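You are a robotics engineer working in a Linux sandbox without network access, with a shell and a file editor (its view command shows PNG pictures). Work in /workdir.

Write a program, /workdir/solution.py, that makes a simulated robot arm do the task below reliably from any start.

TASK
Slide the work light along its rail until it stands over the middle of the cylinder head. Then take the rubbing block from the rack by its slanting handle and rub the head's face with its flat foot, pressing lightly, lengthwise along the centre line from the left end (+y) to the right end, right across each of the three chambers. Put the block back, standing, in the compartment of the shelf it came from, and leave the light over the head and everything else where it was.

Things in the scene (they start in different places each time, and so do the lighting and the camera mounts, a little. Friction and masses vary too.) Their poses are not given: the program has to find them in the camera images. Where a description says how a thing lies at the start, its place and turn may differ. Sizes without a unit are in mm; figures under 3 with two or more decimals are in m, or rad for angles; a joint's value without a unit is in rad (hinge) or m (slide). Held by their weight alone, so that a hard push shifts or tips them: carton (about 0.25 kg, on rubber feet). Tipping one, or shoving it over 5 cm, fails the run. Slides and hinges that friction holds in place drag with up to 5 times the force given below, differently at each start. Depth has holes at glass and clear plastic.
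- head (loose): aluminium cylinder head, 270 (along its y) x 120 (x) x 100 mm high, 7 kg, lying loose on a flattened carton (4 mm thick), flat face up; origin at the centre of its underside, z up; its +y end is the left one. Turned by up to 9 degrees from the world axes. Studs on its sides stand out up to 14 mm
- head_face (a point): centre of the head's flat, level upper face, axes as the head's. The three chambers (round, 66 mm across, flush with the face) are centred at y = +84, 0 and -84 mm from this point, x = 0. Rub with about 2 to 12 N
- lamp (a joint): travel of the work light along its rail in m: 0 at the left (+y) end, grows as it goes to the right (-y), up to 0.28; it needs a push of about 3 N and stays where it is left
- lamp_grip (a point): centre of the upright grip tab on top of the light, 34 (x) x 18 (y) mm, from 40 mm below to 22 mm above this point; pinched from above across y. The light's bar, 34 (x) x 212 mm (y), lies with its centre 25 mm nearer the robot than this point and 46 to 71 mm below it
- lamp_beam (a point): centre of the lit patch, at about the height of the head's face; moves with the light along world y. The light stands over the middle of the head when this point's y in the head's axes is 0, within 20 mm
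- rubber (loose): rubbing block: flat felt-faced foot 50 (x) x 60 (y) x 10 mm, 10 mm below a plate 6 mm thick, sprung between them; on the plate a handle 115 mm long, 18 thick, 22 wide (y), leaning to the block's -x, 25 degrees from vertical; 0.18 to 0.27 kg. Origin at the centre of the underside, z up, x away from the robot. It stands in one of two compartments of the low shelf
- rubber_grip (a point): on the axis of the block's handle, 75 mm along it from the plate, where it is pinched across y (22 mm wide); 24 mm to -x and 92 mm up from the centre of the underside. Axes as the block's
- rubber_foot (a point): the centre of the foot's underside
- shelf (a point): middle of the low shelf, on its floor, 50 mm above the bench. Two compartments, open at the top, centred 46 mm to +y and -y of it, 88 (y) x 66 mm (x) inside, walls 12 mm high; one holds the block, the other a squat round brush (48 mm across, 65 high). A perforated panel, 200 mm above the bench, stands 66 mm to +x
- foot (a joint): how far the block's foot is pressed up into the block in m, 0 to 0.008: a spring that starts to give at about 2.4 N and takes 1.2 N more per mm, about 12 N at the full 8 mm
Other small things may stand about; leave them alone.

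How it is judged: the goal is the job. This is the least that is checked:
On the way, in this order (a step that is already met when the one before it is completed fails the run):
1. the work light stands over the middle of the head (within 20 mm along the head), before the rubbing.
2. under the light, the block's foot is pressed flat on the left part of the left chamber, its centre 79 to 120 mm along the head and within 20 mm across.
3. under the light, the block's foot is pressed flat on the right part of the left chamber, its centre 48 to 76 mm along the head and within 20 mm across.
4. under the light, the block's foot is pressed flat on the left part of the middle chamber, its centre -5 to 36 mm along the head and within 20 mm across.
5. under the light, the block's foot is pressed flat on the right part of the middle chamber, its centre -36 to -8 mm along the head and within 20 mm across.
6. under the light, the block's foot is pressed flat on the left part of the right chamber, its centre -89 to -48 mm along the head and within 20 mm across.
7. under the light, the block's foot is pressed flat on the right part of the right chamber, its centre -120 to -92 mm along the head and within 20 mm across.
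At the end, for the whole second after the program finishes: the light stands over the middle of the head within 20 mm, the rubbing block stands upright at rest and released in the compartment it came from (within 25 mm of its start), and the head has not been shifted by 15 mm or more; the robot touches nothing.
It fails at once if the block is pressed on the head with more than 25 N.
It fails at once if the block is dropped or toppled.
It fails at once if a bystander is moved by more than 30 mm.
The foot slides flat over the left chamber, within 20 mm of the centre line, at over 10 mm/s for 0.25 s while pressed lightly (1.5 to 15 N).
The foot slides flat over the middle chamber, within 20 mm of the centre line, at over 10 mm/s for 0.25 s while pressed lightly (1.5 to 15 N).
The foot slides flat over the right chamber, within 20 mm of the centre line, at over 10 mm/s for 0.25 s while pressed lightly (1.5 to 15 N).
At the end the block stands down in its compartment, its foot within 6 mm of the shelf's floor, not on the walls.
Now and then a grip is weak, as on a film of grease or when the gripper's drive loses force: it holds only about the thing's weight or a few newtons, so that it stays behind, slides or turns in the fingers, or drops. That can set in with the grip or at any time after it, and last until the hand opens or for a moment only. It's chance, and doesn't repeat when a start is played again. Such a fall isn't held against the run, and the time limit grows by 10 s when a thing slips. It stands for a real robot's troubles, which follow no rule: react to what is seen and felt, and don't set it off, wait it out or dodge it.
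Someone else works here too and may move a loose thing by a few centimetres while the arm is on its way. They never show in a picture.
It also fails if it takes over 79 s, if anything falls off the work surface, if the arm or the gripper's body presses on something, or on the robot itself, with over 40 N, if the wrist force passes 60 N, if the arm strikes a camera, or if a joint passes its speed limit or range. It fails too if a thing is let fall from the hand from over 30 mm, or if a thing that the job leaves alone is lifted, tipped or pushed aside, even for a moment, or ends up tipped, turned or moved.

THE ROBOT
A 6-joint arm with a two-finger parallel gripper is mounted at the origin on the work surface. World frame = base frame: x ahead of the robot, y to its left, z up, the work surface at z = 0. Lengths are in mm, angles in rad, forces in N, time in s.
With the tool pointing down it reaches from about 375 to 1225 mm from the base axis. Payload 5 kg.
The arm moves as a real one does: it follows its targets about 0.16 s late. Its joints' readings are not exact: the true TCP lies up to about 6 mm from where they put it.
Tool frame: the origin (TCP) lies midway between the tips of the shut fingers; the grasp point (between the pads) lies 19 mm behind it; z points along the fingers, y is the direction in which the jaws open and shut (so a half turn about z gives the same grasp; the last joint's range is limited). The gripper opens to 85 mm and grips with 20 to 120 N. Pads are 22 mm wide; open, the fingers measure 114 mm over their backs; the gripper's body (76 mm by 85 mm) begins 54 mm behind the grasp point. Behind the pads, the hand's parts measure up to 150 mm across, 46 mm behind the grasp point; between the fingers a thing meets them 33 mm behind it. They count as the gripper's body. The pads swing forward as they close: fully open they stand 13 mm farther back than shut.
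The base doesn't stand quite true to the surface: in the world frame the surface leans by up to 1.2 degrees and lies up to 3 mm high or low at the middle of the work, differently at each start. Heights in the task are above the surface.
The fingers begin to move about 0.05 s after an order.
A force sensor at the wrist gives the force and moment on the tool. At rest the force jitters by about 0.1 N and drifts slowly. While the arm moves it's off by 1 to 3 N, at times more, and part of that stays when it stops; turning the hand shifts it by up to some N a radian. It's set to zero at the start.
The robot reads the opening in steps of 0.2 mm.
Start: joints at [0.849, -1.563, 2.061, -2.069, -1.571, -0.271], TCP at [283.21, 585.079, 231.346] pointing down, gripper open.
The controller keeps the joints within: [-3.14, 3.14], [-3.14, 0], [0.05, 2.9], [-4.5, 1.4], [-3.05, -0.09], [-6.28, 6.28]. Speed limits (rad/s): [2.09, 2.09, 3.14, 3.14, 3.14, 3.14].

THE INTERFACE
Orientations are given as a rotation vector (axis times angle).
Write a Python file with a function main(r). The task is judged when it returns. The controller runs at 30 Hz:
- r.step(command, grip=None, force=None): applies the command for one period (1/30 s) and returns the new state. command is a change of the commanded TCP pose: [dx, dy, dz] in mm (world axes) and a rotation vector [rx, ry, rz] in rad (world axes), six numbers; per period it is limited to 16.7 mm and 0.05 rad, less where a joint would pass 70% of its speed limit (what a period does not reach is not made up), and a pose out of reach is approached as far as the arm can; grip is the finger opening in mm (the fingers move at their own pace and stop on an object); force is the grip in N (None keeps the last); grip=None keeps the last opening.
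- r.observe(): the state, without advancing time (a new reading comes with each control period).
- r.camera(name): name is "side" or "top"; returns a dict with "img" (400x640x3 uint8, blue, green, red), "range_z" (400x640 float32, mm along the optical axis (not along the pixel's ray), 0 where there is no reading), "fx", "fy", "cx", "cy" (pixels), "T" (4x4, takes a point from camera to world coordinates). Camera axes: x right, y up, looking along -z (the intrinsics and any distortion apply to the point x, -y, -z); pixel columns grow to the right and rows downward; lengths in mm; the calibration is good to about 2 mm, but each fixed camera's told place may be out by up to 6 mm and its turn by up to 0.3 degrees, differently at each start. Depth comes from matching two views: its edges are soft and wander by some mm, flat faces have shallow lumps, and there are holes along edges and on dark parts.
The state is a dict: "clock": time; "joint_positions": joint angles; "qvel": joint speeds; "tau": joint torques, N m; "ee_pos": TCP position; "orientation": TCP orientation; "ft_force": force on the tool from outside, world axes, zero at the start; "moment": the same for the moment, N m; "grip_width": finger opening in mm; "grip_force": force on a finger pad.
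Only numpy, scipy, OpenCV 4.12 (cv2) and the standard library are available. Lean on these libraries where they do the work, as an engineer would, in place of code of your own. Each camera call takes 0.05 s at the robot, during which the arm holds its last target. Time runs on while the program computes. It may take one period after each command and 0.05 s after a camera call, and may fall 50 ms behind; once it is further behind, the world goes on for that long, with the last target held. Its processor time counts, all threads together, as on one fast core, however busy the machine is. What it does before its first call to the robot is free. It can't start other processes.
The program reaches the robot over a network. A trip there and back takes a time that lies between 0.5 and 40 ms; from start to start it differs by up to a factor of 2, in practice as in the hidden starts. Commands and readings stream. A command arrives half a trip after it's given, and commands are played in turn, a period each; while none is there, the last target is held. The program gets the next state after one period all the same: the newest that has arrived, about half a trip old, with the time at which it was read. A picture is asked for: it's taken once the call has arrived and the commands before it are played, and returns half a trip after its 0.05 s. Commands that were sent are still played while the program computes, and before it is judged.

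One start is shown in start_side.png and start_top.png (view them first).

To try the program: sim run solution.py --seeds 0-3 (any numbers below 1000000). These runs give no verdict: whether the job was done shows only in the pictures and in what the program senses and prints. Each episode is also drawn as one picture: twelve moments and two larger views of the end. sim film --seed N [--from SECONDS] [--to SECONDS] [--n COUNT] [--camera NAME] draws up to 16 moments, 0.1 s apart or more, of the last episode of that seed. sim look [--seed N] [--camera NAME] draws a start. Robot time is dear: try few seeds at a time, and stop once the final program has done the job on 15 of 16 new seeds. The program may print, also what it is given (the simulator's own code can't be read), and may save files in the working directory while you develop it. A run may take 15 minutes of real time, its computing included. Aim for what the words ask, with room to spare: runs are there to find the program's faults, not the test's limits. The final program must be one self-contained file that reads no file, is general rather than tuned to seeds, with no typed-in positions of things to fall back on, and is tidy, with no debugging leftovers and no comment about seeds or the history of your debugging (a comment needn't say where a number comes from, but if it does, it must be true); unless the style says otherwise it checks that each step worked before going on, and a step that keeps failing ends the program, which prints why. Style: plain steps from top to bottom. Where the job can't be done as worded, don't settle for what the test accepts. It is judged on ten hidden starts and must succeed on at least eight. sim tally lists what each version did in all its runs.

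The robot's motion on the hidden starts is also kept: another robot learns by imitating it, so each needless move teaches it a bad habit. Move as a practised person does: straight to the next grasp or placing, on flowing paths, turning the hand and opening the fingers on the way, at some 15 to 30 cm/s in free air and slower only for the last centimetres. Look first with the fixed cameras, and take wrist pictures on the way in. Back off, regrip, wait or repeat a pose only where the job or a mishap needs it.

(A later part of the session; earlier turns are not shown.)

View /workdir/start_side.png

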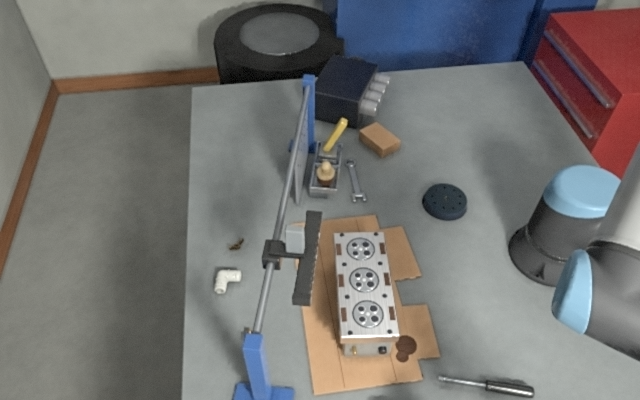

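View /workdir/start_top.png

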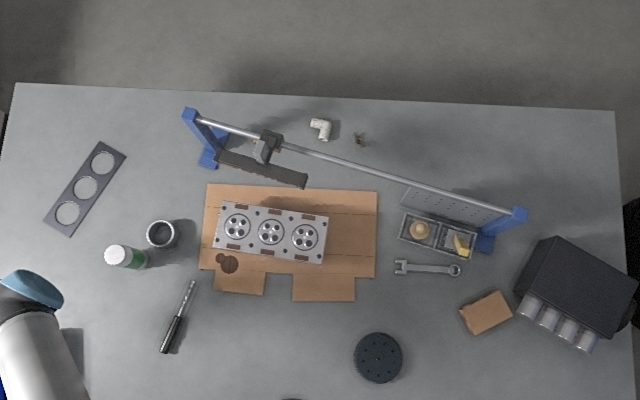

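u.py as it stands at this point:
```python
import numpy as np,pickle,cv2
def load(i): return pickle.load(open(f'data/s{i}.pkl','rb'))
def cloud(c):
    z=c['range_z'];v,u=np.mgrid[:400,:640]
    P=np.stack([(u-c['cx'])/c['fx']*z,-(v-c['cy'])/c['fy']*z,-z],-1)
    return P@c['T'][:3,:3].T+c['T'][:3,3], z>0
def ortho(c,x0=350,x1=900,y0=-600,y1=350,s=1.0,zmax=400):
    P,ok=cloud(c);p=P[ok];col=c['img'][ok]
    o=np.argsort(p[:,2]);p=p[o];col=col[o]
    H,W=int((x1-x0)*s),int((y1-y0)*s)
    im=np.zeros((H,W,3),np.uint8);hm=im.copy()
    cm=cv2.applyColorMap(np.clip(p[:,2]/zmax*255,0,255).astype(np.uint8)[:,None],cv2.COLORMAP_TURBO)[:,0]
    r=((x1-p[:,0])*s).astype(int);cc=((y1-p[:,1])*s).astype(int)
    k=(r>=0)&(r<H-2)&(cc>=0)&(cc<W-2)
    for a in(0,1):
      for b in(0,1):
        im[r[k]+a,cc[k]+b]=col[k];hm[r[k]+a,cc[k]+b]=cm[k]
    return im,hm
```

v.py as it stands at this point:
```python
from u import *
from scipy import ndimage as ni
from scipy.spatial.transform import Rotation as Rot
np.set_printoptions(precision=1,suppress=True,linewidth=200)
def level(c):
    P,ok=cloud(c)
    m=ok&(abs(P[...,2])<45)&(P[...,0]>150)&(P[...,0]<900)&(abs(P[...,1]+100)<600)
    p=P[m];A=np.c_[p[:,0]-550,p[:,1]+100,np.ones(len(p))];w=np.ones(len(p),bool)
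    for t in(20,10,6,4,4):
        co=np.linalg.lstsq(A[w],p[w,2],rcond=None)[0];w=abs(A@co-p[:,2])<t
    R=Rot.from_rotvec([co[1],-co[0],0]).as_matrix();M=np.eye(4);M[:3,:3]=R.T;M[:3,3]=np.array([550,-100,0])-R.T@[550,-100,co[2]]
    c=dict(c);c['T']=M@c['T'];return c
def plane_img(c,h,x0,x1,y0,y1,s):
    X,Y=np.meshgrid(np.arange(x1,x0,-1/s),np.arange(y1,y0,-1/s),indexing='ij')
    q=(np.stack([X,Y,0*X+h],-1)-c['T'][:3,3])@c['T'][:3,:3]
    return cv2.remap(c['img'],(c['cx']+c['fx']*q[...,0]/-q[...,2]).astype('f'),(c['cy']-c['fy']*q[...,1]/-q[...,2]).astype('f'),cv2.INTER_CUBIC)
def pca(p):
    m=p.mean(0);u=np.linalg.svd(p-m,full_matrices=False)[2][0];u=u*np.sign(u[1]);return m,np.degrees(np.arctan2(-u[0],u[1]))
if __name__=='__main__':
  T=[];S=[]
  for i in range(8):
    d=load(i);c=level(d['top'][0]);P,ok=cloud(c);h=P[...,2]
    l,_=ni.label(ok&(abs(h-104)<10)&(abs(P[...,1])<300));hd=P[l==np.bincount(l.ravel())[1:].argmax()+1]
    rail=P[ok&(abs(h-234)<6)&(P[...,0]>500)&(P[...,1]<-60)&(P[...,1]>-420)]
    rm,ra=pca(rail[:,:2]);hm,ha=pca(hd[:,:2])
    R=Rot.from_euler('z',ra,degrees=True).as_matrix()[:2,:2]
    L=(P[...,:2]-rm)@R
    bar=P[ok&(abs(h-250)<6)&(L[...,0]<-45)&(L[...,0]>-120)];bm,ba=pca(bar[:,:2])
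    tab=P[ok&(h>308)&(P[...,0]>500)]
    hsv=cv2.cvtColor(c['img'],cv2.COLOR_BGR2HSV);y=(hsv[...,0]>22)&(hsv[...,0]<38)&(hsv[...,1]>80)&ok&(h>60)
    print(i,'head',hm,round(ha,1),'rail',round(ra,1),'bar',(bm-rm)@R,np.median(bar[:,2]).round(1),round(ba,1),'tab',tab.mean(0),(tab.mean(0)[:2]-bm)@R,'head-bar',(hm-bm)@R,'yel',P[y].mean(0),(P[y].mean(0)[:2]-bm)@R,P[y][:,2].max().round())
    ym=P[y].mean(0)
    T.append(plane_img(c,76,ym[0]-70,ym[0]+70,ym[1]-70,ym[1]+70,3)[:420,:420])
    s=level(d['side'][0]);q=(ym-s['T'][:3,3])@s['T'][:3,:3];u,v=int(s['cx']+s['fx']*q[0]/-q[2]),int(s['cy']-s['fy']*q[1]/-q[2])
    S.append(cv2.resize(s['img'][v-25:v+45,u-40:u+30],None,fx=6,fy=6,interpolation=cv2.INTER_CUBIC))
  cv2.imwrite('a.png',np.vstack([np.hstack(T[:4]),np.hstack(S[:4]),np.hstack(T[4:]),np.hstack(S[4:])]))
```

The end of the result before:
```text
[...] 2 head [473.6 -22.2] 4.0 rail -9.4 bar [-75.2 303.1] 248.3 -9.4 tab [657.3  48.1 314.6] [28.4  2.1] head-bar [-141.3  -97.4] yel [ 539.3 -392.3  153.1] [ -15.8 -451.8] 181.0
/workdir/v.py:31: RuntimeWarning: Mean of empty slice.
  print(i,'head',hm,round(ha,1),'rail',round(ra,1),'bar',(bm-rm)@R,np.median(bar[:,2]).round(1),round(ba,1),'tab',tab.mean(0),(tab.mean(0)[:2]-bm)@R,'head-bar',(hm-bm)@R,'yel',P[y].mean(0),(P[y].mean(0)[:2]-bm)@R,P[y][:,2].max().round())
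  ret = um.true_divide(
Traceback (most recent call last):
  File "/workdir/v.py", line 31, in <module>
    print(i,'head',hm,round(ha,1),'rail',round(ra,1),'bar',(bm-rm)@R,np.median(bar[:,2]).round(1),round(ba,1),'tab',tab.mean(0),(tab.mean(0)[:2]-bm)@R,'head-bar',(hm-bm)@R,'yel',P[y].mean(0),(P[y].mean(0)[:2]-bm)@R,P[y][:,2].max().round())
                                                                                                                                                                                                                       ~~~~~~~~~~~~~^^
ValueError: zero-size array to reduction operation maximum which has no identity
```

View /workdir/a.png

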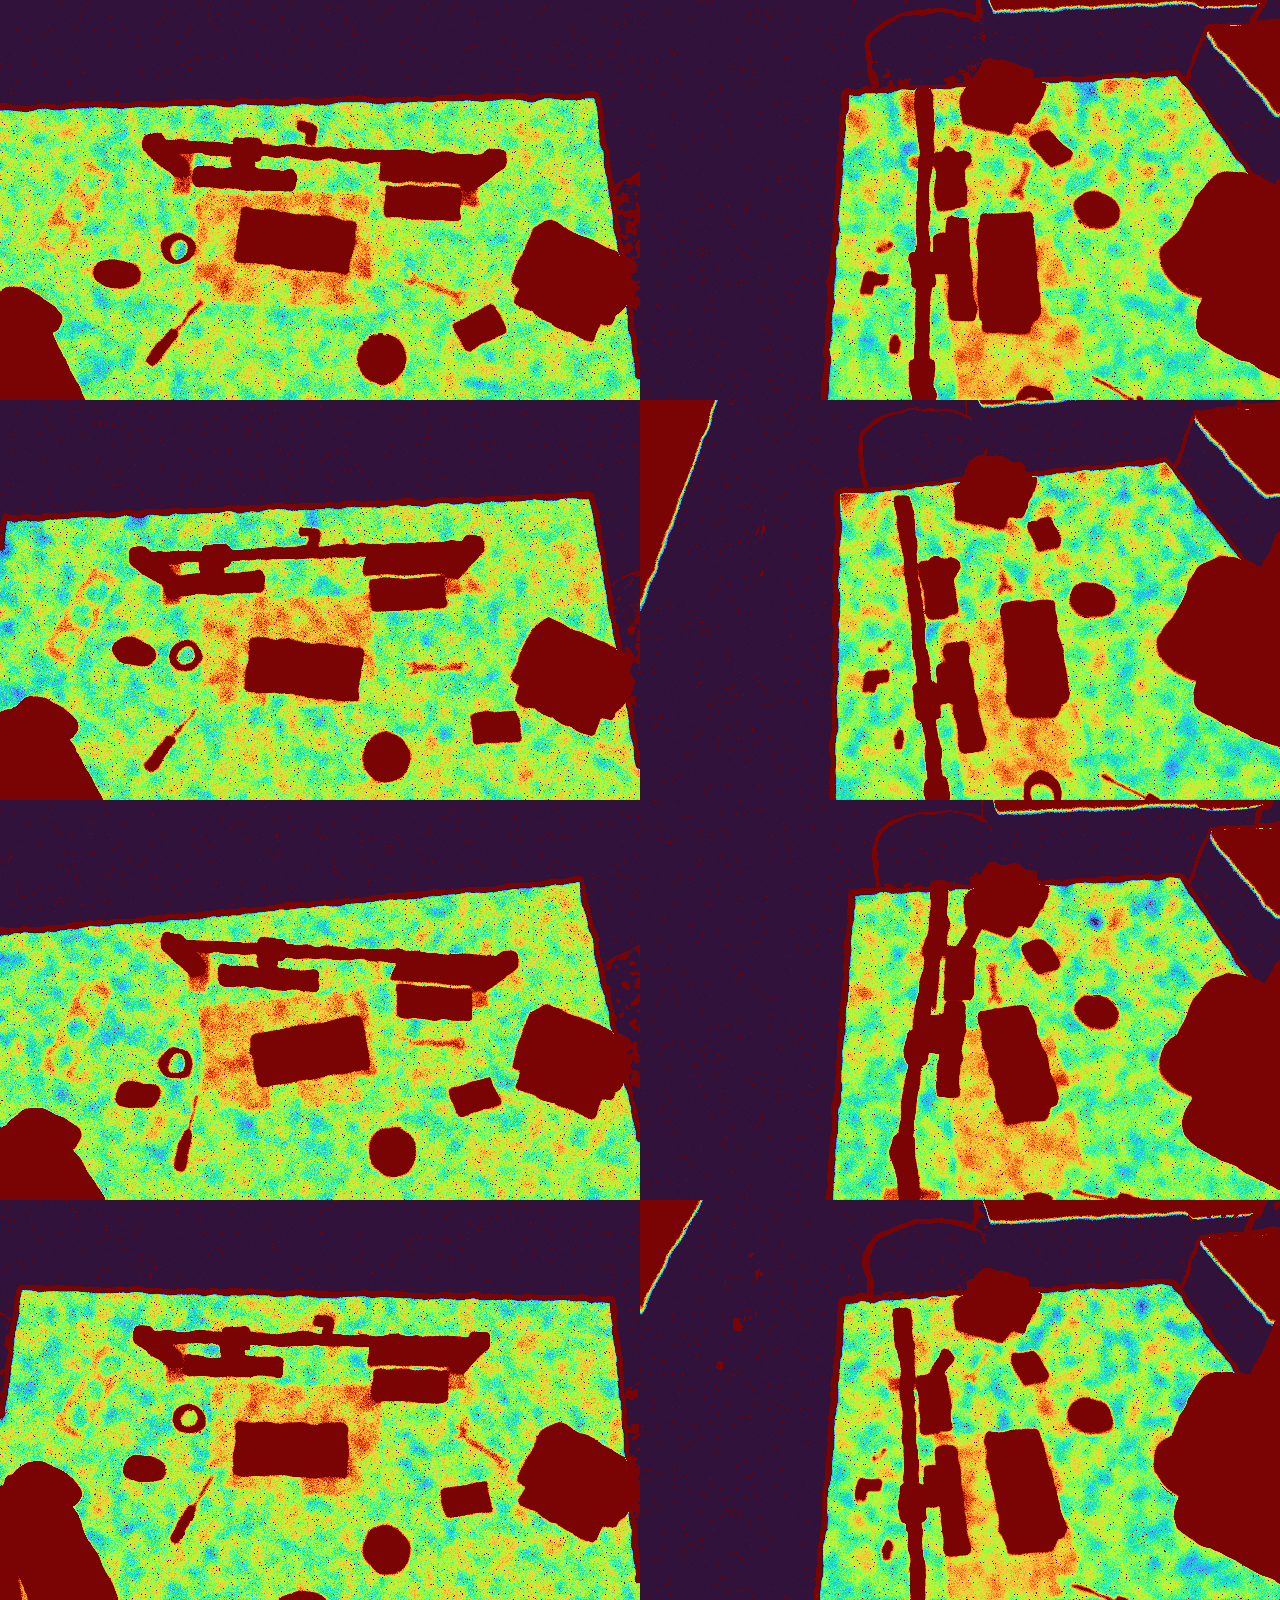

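```bash
cd /workdir; sed -i 's/y=(hsv\[...,0\]>22)&(hsv\[...,0\]<38)&(hsv\[...,1\]>80)&ok&(h>60)/y=ok\&(h>135)\&(h<185)\&(L[...,0]<-60)\&(L[...,0]>-140)\&(P[...,1]<-150)\&(P[...,1]>-450)\&(hsv[...,1]>50);print(np.percentile(hsv[y],[10,50,90],axis=0).T.ravel(),"brush",np.median(hsv[ok\&(h>90)\&(h<120)\&(L[...,0]<-40)\&(L[...,0]>-100)\&(P[...,1]<-180)\&(P[...,1]>-450)\&(hsv[...,1]>50)],0))/' v.py; python3 v.py
```

View /workdir/a.png

```text
[ 25.   26.   26.   74.  100.5 117.  112.  176.  189. ] brush [ 14.  85. 123.]
0 head [492.7   2.8] -8.3 rail -4.3 bar [-71.9 343.6] 248.0 -4.0 tab [639.3 100.7 313.7] [26.   0.9] head-bar [-112.9 -107.7] yel [ 562.2 -271.8  162.4] [ -23.  -376.3] 181.0
[ 27.   27.   27.   79.8  99.  116.6 140.  163.  182.6] brush [ 17.  83. 103.]
1 head [420.2   2. ] -7.8 rail -0.2 bar [-69.7 441.7] 248.8 0.1 tab [633.1 189.7 313.6] [25.8  0.3] head-bar [-186.2 -188.4] yel [ 582.4 -223.   160.6] [ -23.1 -412.6] 181.0
[ 23.   23.   23.   85.2 104.  121.6 119.  169.  181. ] brush [ 16.  84. 155.]
2 head [473.6 -22.2] 4.0 rail -9.4 bar [-75.2 303.1] 248.3 -9.4 tab [657.3  48.1 314.6] [28.4  2.1] head-bar [-141.3  -97.4] yel [ 534.6 -393.6  162.8] [ -20.2 -453.7] 181.0
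[ 21.   21.   22.   87.4 108.  124.  121.  162.  177.6] brush [ 17.  80. 149.]
3 head [444.3  36.5] 0.5 rail -0.8 bar [-75.7 405.6] 249.8 1.6 tab [639.9 159.3 314.1] [23.2  1.7] head-bar [-170.7 -123.8] yel [ 592.4 -311.8  162.6] [ -17.6 -470. ] 184.0
[ 22.   23.   23.   77.6 100.  120.4 131.6 166.  186.7] brush [ 15.  85. 138.]
4 head [503.8  58.9] -4.3 rail -6.5 bar [-71.6 405.5] 247.9 -6.8 tab [646.5 139.3 312.9] [25.7 -0.9] head-bar [-106.9  -97. ] yel [ 539.1 -345.   161.5] [ -25.9 -494.3] 182.0
[ 22.   23.   23.   81.9 103.  117.1 139.6 168.  180. ] brush [ 17.   75.  121.5]
5 head [483.6  21.1] -7.7 rail -0.3 bar [-71.3 424.9] 249.0 -0.7 tab [653.4 177.4 313.9] [27.3  1.8] head-bar [-141.6 -155.5] yel [ 601.3 -305.1  161.8] [ -22.  -480.9] 182.0
[ 23.   24.   24.   78.2  95.  109.  108.  136.  161. ] brush [ 15.   71.  126.5]
6 head [480.3   8.6] -2.0 rail -7.0 bar [-70.8 314.5] 249.9 -7.1 tab [656.7  50.4 313.8] [24.8 -2.3] head-bar [-145.1  -65.4] yel [ 552.3 -402.8  161.8] [ -23.4 -464.9] 184.0
[ 24.   24.   25.   79.8  97.  113.  114.  174.  181. ] brush [ 15.  86. 135.]
7 head [525.5   3. ] -4.3 rail -0.0 bar [-76.  415.8] 248.9 0.2 tab [647.6 154.2 313.9] [24.6 -3. ] head-bar [ -97.4 -154.3] yel [ 604.1 -329.7  161.6] [ -18.5 -486.9] 183.0
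```

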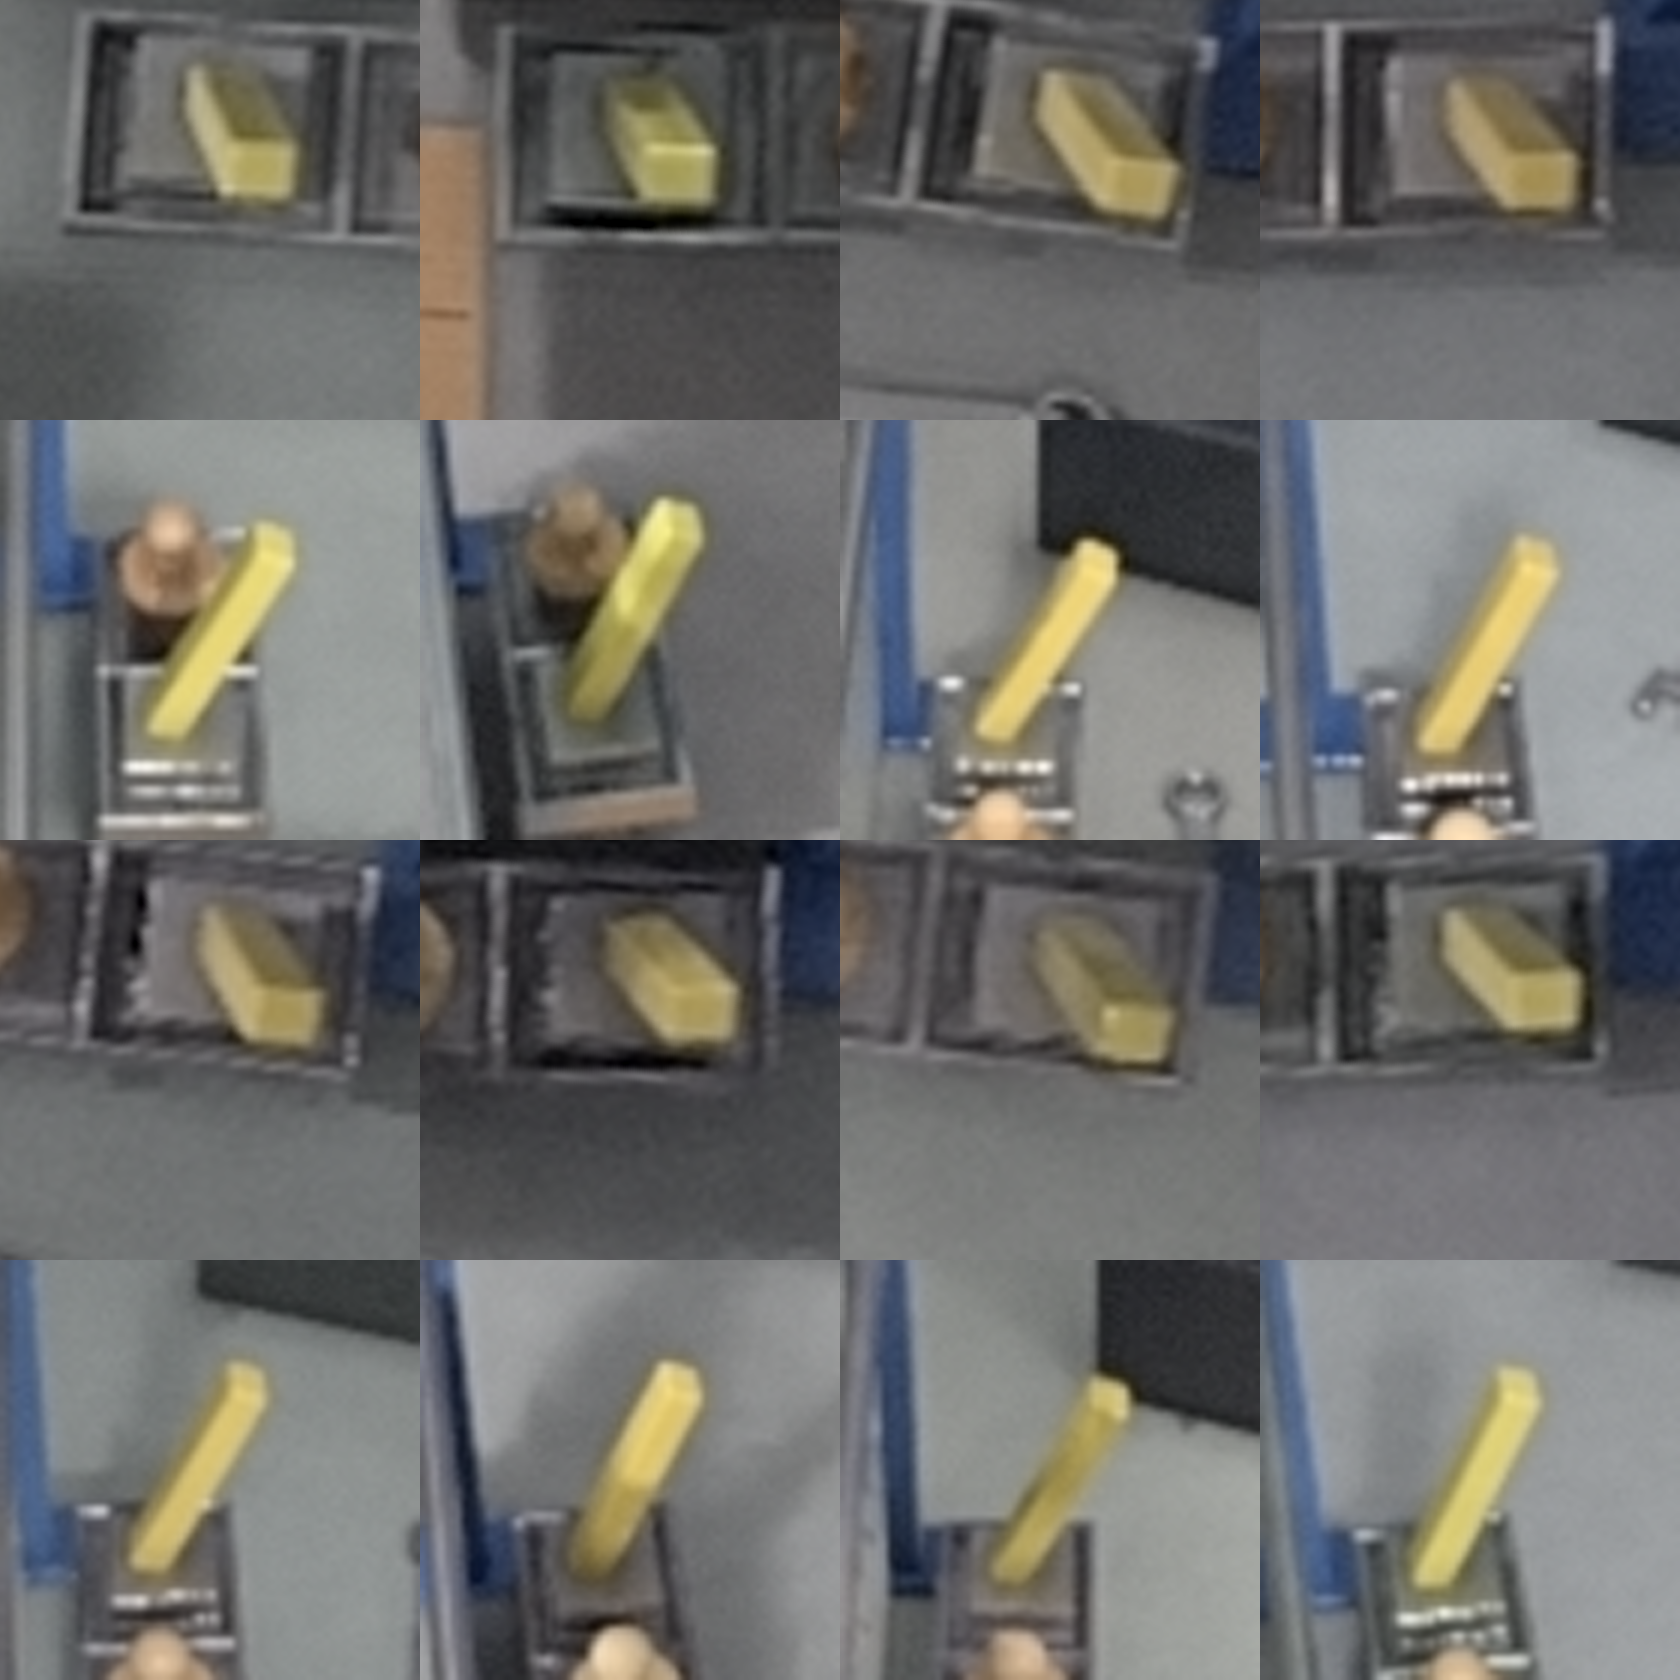

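```bash
cd /workdir; cat > exp1.py <<'E'
import numpy as np, cv2, pickle
from scipy import ndimage as ni
from scipy.spatial.transform import Rotation as Rot
DT=1/30
def cloud(c):
    z=c['range_z'];v,u=np.mgrid[:400,:640]
    P=np.stack([(u-c['cx'])/c['fx']*z,-(v-c['cy'])/c['fy']*z,-z],-1)
    return P@c['T'][:3,:3].T+c['T'][:3,3], z>0
def pca(p):
    m=p.mean(0);u=np.linalg.svd(p-m,full_matrices=False)[2][0];u=u*np.sign(u[1]);return m,np.arctan2(-u[0],u[1])
def main(r):
    log=[];pics=[]
    def snap(tag,n=1):
        for _ in range(n):
            pics.append((tag,r.observe(),r.camera('top'),r.camera('side')))
    snap('start',4)
    c=pics[0][2];P,ok=cloud(c)
    m=ok&(abs(P[...,2])<45)&(P[...,0]>150)&(P[...,0]<900)&(abs(P[...,1]+100)<600)
    p=P[m][::20];A=np.c_[p[:,0]-550,p[:,1]+100,np.ones(len(p))];w=np.ones(len(p),bool)
    for t in(20,10,6,4,4):
        co=np.linalg.lstsq(A[w],p[w,2],rcond=None)[0];w=abs(A@co-p[:,2])<t
    Rb=Rot.from_rotvec([co[1],-co[0],0]);o=np.array([550,-100,0.])
    P=(P-o-[0,0,co[2]])@Rb.as_matrix()+o;h=P[...,2]
    W=lambda q:Rb.apply(np.array(q)-o)+o
    rail=P[ok&(abs(h-234)<6)&(P[...,0]>500)&(P[...,1]<-60)&(P[...,1]>-420)]
    rm,ra=pca(rail[:,:2]);Rz=Rot.from_euler('z',ra)
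    tab=P[ok&(h>308)&(P[...,0]>500)].mean(0);tab[2]=299
    l,_=ni.label(ok&(abs(h-104)<10)&(abs(P[...,1])<300));hd=P[l==np.bincount(l.ravel())[1:].argmax()+1].mean(0)
    top=P[ok&(h>170)&(h<190)&((P[...,:2]-rm)@Rz.as_matrix()[:2,0]<-60)&(P[...,1]<-150)&(P[...,1]>-450)&(P[...,0]>400)];top=np.median(top,0);print(tab,hd,top)
    s=r.observe();st={'p':s['ee_pos'].copy(),'R':Rot.from_rotvec(s['orientation'])}
    def step(p,R,g=None,f=None):
        s=r.step(np.r_[p-st['p'],(R*st['R'].inv()).as_rotvec()],g,f);st['p']=p;st['R']=R;log.append((p,s));return s
    def go(legs,g=None):
        K=[np.r_[st['p'],0,0,0]];T=[0];R0=st['R']
        for p,R,v in legs:
            k=np.r_[W(p),(Rb*R*R0.inv()).as_rotvec()];d=k-K[-1];T.append(T[-1]+max(np.linalg.norm(d[:3])/v,np.linalg.norm(d[3:])/0.9));K.append(k)
        t=np.arange(-6*DT,T[-1]+7*DT,DT);K=np.array(K);X=np.stack([np.interp(t,T,K[:,i]) for i in range(6)],1)
        w=np.hanning(13);X=ni.convolve1d(X,w/w.sum(),axis=0,mode='nearest')
        for x in X: step(x[:3],Rot.from_rotvec(x[3:])*R0,g)
    def wait(n,g=None,f=None):
        for _ in range(n): s=step(st['p'],st['R'],g,f)
        print(round(s['clock'],2),(s['ee_pos']-st['p']).round(2),s['ft_force'].round(1),s['moment'].round(2),s['grip_width'],s['grip_force'],s['joint_positions'].round(2))
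    D=Rz*Rot.from_euler('x',np.pi)
    up=np.array([0,0,1.])
    go([(tab+up*70+[-40,90,0],D,280),(tab+up*50,D,250),(tab-up*19,D,120)],50);wait(8);snap('tabopen')
    wait(20,0,20);snap('tabshut')
    t2=tab+Rz.apply([0,hd[1]-tab[1],0])
    go([(t2-up*19,D,120)]);wait(8);wait(12,50)
    H=Rz*Rot.from_euler('y',-25,degrees=True)*Rot.from_euler('x',np.pi);ax=H.apply([0,0,1])
    top[2]=178;g=top+ax*(24+19)
    go([(t2+up*55,D,200),(t2+up*55+[-90,-100,0],D,280),(g-ax*110,H,280)]);wait(8);snap('pre',4)
    go([(g,H,100)]);wait(8);snap('open',2)
    pickle.dump((log,pics,co,Rb,ra),open('data/e_%d.pkl'%abs(c['T'][0,3]),'wb'))
E
sim run exp1.py --seeds 2; ls pics data
```

```text
seed 2: ran (13.83 s, 0.05 s of it while the program computed)
  peaks (forces smoothed over 0.04 s; joint_speed as a share of its limit): {'wrist_N': 12.4, 'joint_speed': 0.27}
  printed:
    [657.28145916  48.11384532 299.        ] [473.59380152 -22.15866876 103.61713842] [ 528.44896164 -392.29869343  174.75479509]
    4.39 [-0.03 -0.    0.04] [-0.9 -0.7  0.2] [-0.05 -0.   -0.  ] 50.04 0.0 [-0.21 -1.6   1.99 -1.97 -1.55 -0.04]
    5.22 [-0.02 -0.2   0.15] [-4.1 -3.8  3.1] [-0.86  0.88  0.32] 18.000000000000004 23.332206308841705 [-0.21 -1.6   1.99 -1.97 -1.56 -0.04]
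    6.69 [0.49 0.44 0.22] [ 9.   6.2 -2.4] [ 1.58 -2.55  0.23] 18.000000000000004 22.33670711517334 [-0.32 -1.62  2.01 -1.97 -1.55 -0.16]
    7.09 [-0.01  0.01 -0.01] [-0.9 -0.5 -0.1] [-0.04 -0.   -0.02] 50.04 0.0 [-0.32 -1.62  2.01 -1.97 -1.55 -0.16]
    9.72 [-0.02  0.15  0.01] [-1.  -0.6 -0.2] [ 0.08  0.86 -0.01] 50.04 0.0 [-1.12 -1.71  2.31 -2.42 -1.21 -0.9 ]
    12.16 [-0.05  0.01  0.05] [-1.  -0.6 -0.2] [0.08 0.85 0.  ] 50.04 0.0 [-1.04 -1.49  2.34 -2.7  -1.23 -0.83]
seed 2 drawn, picture: /workdir/pics/film_9_2.png
1 run
data:
e_323.pkl
s0.pkl
s1.pkl
s2.pkl
s3.pkl
s4.pkl
s5.pkl
s6.pkl
s7.pkl

pics:
film_9_2.png
```

```bash
cd /workdir; cat > v2.py <<'E'
from u import *
log,pics,co,Rb,ra=pickle.load(open('data/e_323.pkl','rb'))
av=lambda tag,k:np.mean([p[k]['img'].astype('f') for p in pics if p[0]==tag],0)
rows=[np.hstack([av(t,2),av(t,3)]) for t in('tabopen','pre','open')]
rows.append(np.hstack([np.clip(128+6*(av('pre',k)-av('start',k)),0,255) for k in(2,3)]))
cv2.imwrite('a.png',np.vstack(rows))
E
python3 v2.py
```

View /workdir/a.png

View /workdir/pics/film_9_2.png

```text
[ WARN:0@0.239] global loadsave.cpp:1063 imwrite_ Unsupported depth image for selected encoder is fallbacked to CV_8U.
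```

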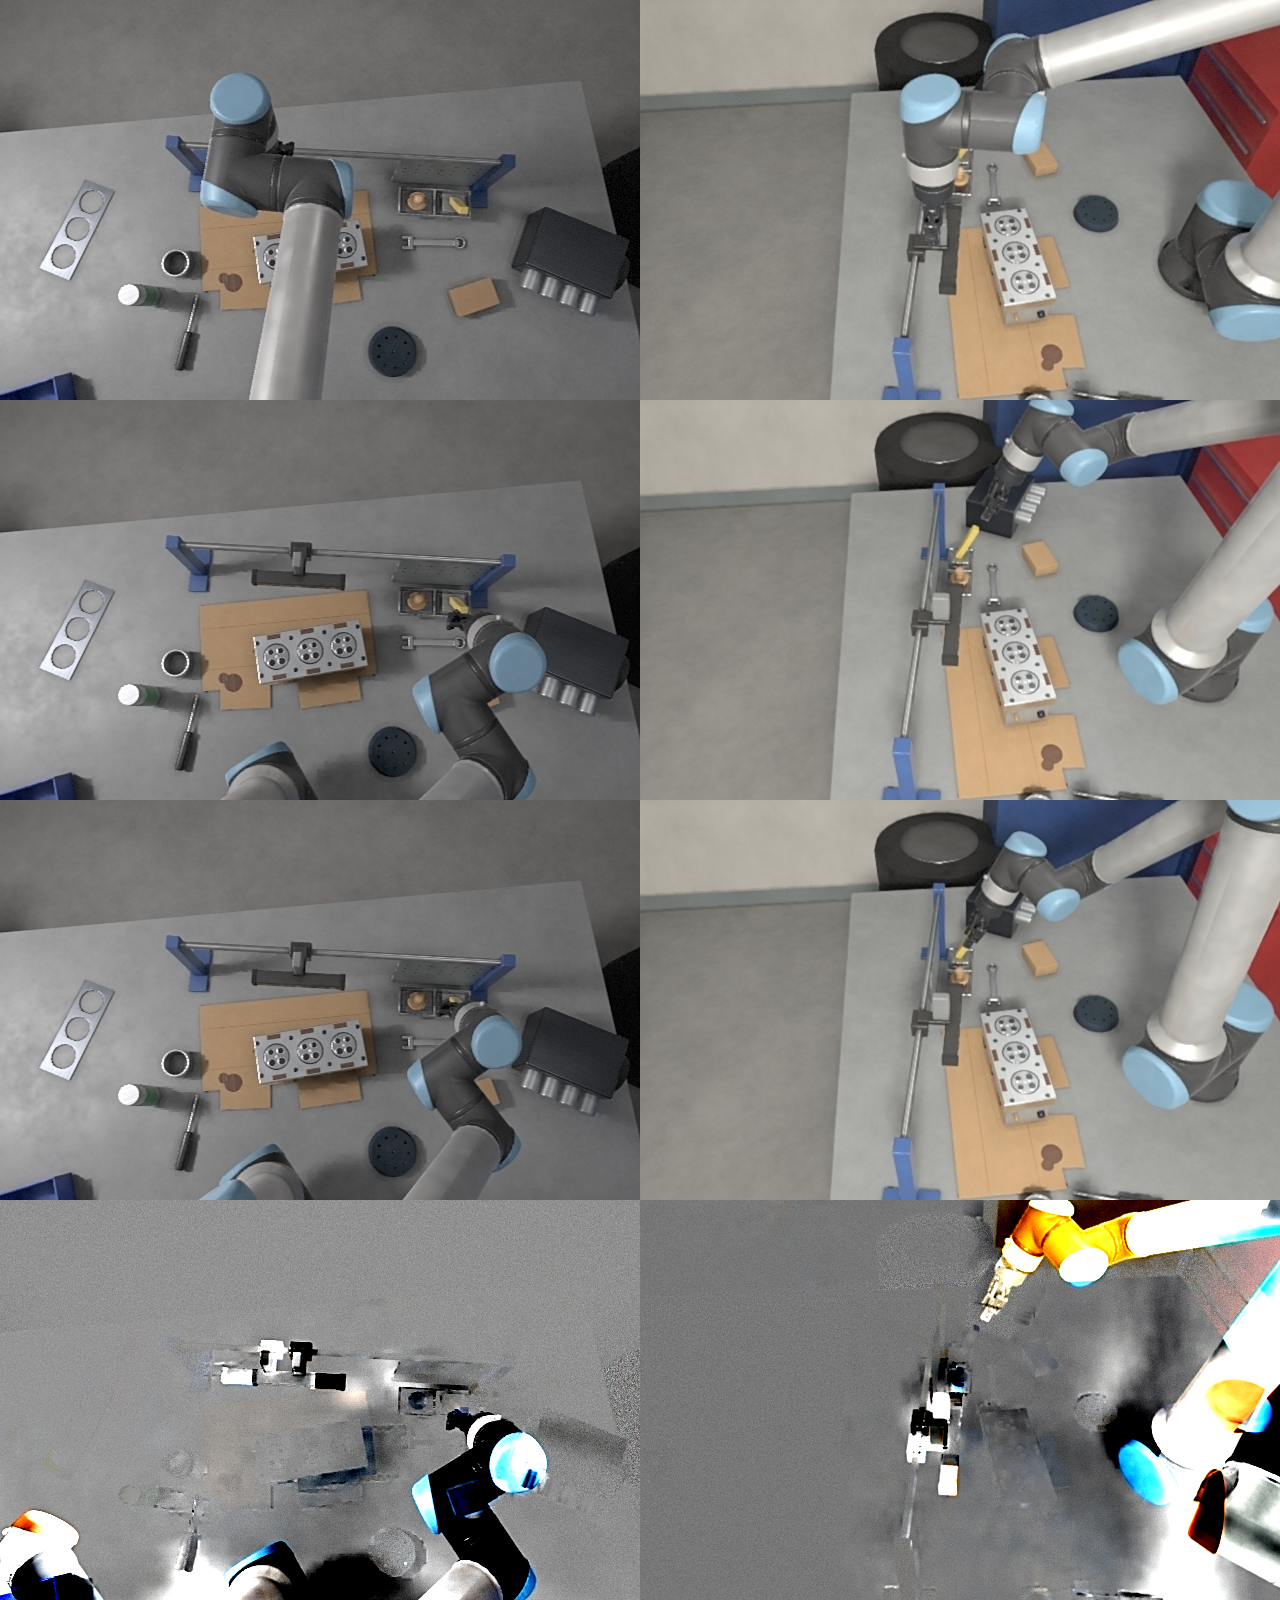

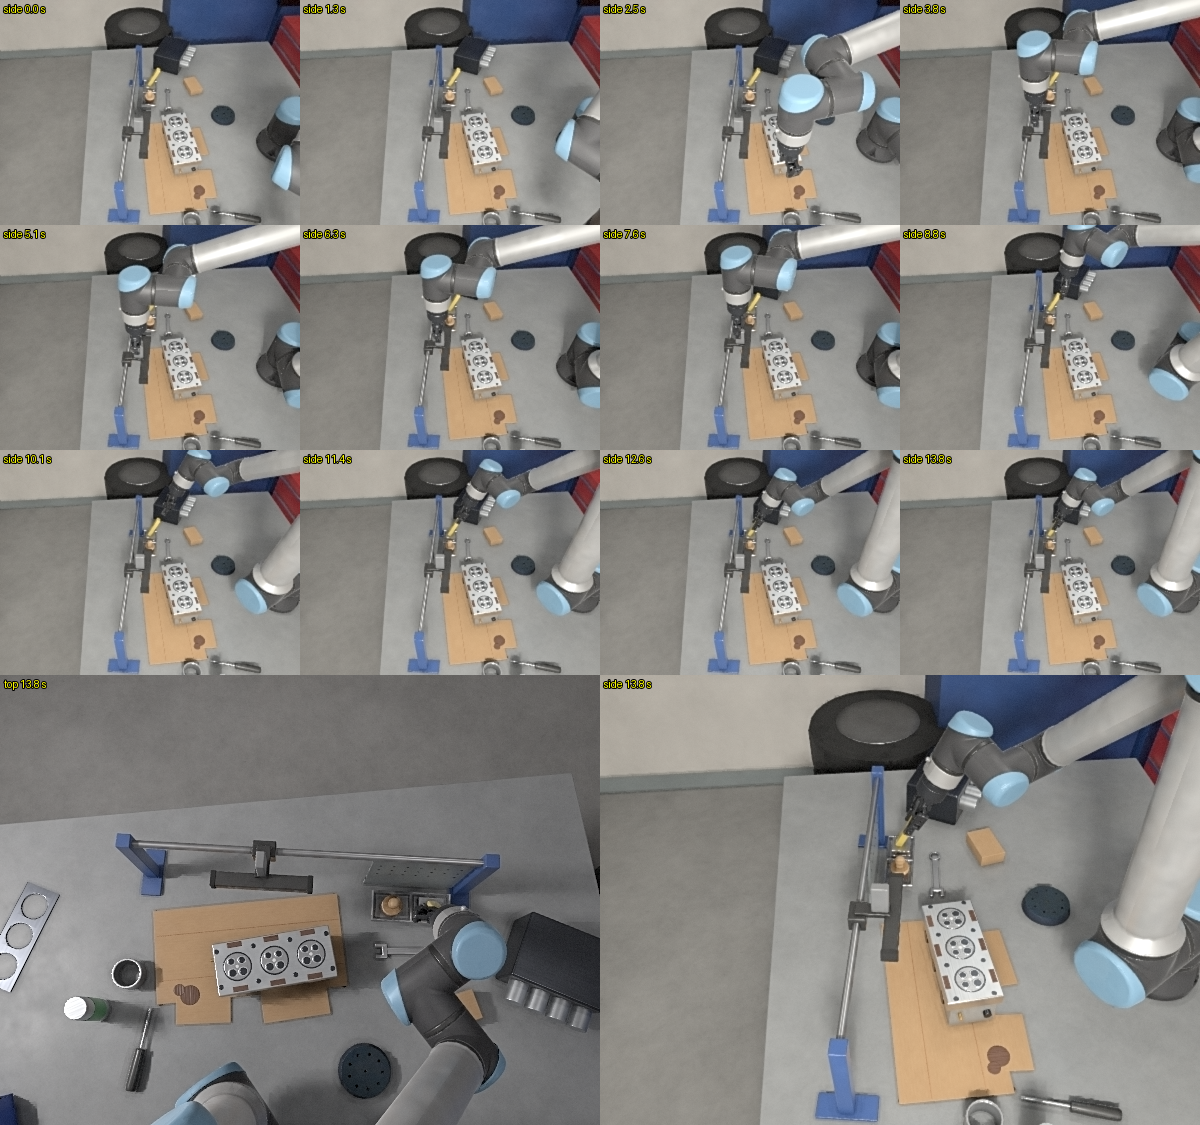

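```bash
cd /workdir; python3 - <<'E'
s=open('exp1.py').read()
a=s.index("    t2=tab+Rz");b=s.index("    pickle.dump")
s=s[:a]+"""    t2=tab+Rz.apply([0,-230,0])
    go([(t2-up*19,D,120)]);wait(8);wait(12,50)
    go([(t2+up*70,D,200),(Rb.inv().apply(s['ee_pos']-o)+o,Rb.inv()*Rot.from_rotvec(s['orientation']),280)],85);wait(10);snap('end',8)
"""+s[b:].replace('e_%d','f_%d')
s=s.replace("snap('start',4)","snap('start',8)")
open('exp2.py','w').write(s)
E
sim run exp2.py --seeds 1; cat > v2.py <<'E'
from u import *
from v import level,plane_img
log,pics,co,Rb,ra=pickle.load(open('data/f_338.pkl','rb'))
av=lambda tag,k:np.mean([p[k]['img'].astype('f') for p in pics if p[0]==tag],0)
rows=[np.hstack([av(t,2),av(t,3)]) for t in('end',)]
rows.append(np.hstack([np.clip(128+10*(av('end',k)-av('start',k)),0,255) for k in(2,3)]))
rows.append(np.hstack([cv2.resize(av('start',2)[130:210,150:278],(640,400),interpolation=2),cv2.resize(av('start',3)[240:360,230:422],(640,400),interpolation=2)]))
cv2.imwrite('a.png',np.vstack(rows).clip(0,255).astype('u1'))
E
python3 v2.py
```

View /workdir/a.png

```text
seed 1: ran (14.97 s, 0.09 s of it while the program computed)
  peaks (forces smoothed over 0.04 s; joint_speed as a share of its limit): {'wrist_N': 41.3, 'joint_speed': 0.25}
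  printed:
    [632.91977516 189.7776009  299.        ] [420.25496682   1.95684761 103.56390171] [ 576.43427574 -221.76793654  177.19490185]
    4.53 [-0.02  0.    0.06] [-2.3 -0.  -0.1] [-0.02 -0.03 -0.02] 50.04 0.0 [ 0.02 -1.57  1.97 -1.95 -1.57  0.02]
    5.35 [ 0.24 -2.22  0.58] [-12.9 -38.   12.4] [-10.08   2.87   0.34] 19.8 19.019490480422974 [ 0.02 -1.57  1.97 -1.95 -1.57  0.02]
    8.14 [-0.06  0.14  1.5 ] [-27.9   6.9  30.8] [1.54 7.02 0.29] 17.820000000000004 22.1901735663414 [-0.34 -1.62  2.01 -1.95 -1.57 -0.34]
    8.54 [-0.01  0.   -0.01] [-2.5 -0.1  0.1] [-0.02 -0.04 -0.01] 50.04 0.0 [-0.34 -1.61  2.01 -1.95 -1.57 -0.34]
    12.38 [ 0.03 -0.09 -0.03] [ 0.  -0.1 -0. ] [-0.    0.   -0.01] 84.96000000000001 0.0 [ 0.85 -1.56  2.06 -2.07 -1.57 -0.27]
seed 1 drawn, picture: /workdir/pics/film_10_1.png
1 run
```

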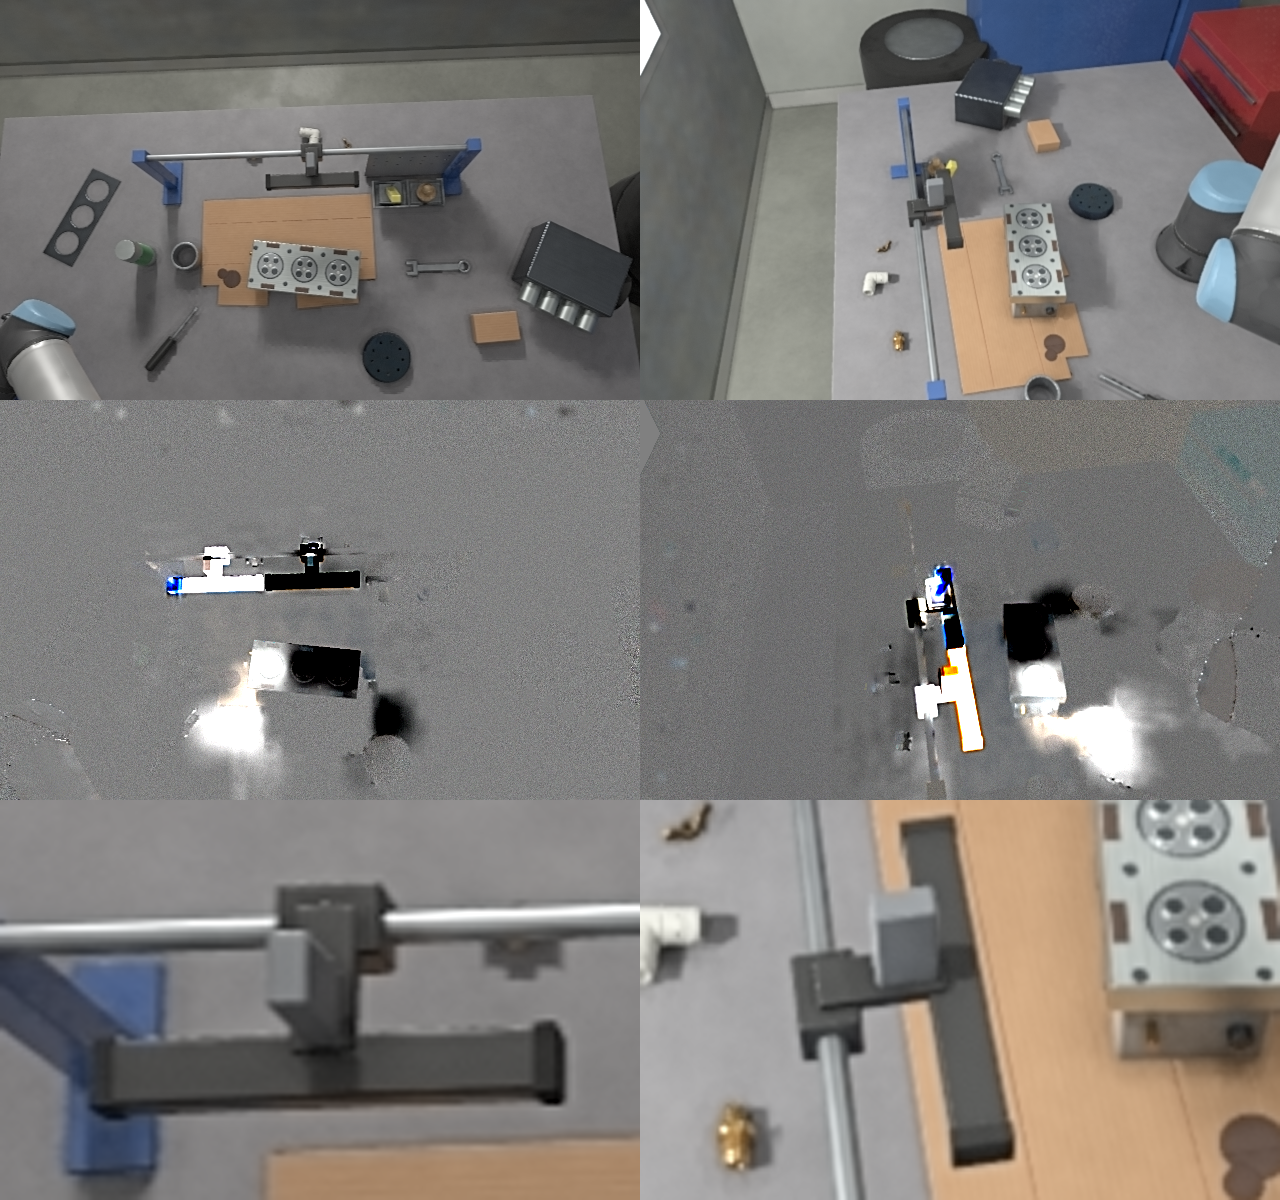

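```bash
cd /workdir; cat > v2.py <<'E'
from u import *
from scipy.spatial.transform import Rotation as Rot
log,pics,co,Rb,ra=pickle.load(open('data/e_323.pkl','rb'))
A=[];B=[]
for tag in('tabshut','pre','open'):
    _,s,top,c=[p for p in pics if p[0]==tag][0]
    R=Rot.from_rotvec(s['orientation']).as_matrix();P,ok=cloud(c);Q=(P-s['ee_pos'])@R
    q=(s['ee_pos']-R[:,2]*120-c['T'][:3,3])@c['T'][:3,:3];u,v=int(c['cx']+c['fx']*q[0]/-q[2]),int(c['cy']-c['fy']*q[1]/-q[2])
    pad=cv2.copyMakeBorder(c['img'],100,100,100,100,0)
    A.append(cv2.resize(pad[v+25:v+175,u+40:u+160],None,fx=5,fy=5,interpolation=2))
    m=ok&(np.hypot(Q[...,0],Q[...,1])<90)&(Q[...,2]<20)&(Q[...,2]>-330)
    im=np.full((750,600,3),(60,30,0),'u1')
    for q,col in zip(Q[m],c['img'][m]):
        cv2.circle(im,(int(150-q[0]*2),int(700+q[2]*2)),1,col.tolist(),-1)
        cv2.circle(im,(int(350+np.hypot(q[0],q[1])*2),int(700+q[2]*2)),1,col.tolist(),-1)
    for z in range(0,330,50): cv2.line(im,(0,700-2*z),(20,700-2*z),(0,255,0))
    cv2.line(im,(150,0),(150,750),(0,0,255))
    B.append(im)
    w=m&(c['img'].min(-1)>150)&(Q[...,2]<-120)&(Q[...,2]>-240);print(w.sum(),np.percentile(Q[w],[2,50,98],axis=0).round(1).T)
cv2.imwrite('a.png',np.vstack([np.hstack(A),np.hstack(B)]))
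E
python3 v2.py
```

View /workdir/a.png

```text
829 [[ -34.1    0.9   41.6]
 [ -53.9  -48.4  -23.6]
 [-215.4 -196.3 -166.4]]
481 [[ -26.1   14.2   43.6]
 [ -54.5  -44.4  -13.7]
 [-211.4 -191.5 -165.1]]
398 [[ -26.6   13.7   41.8]
 [ -54.9  -47.3  -23.7]
 [-209.9 -190.9 -167.5]]
```

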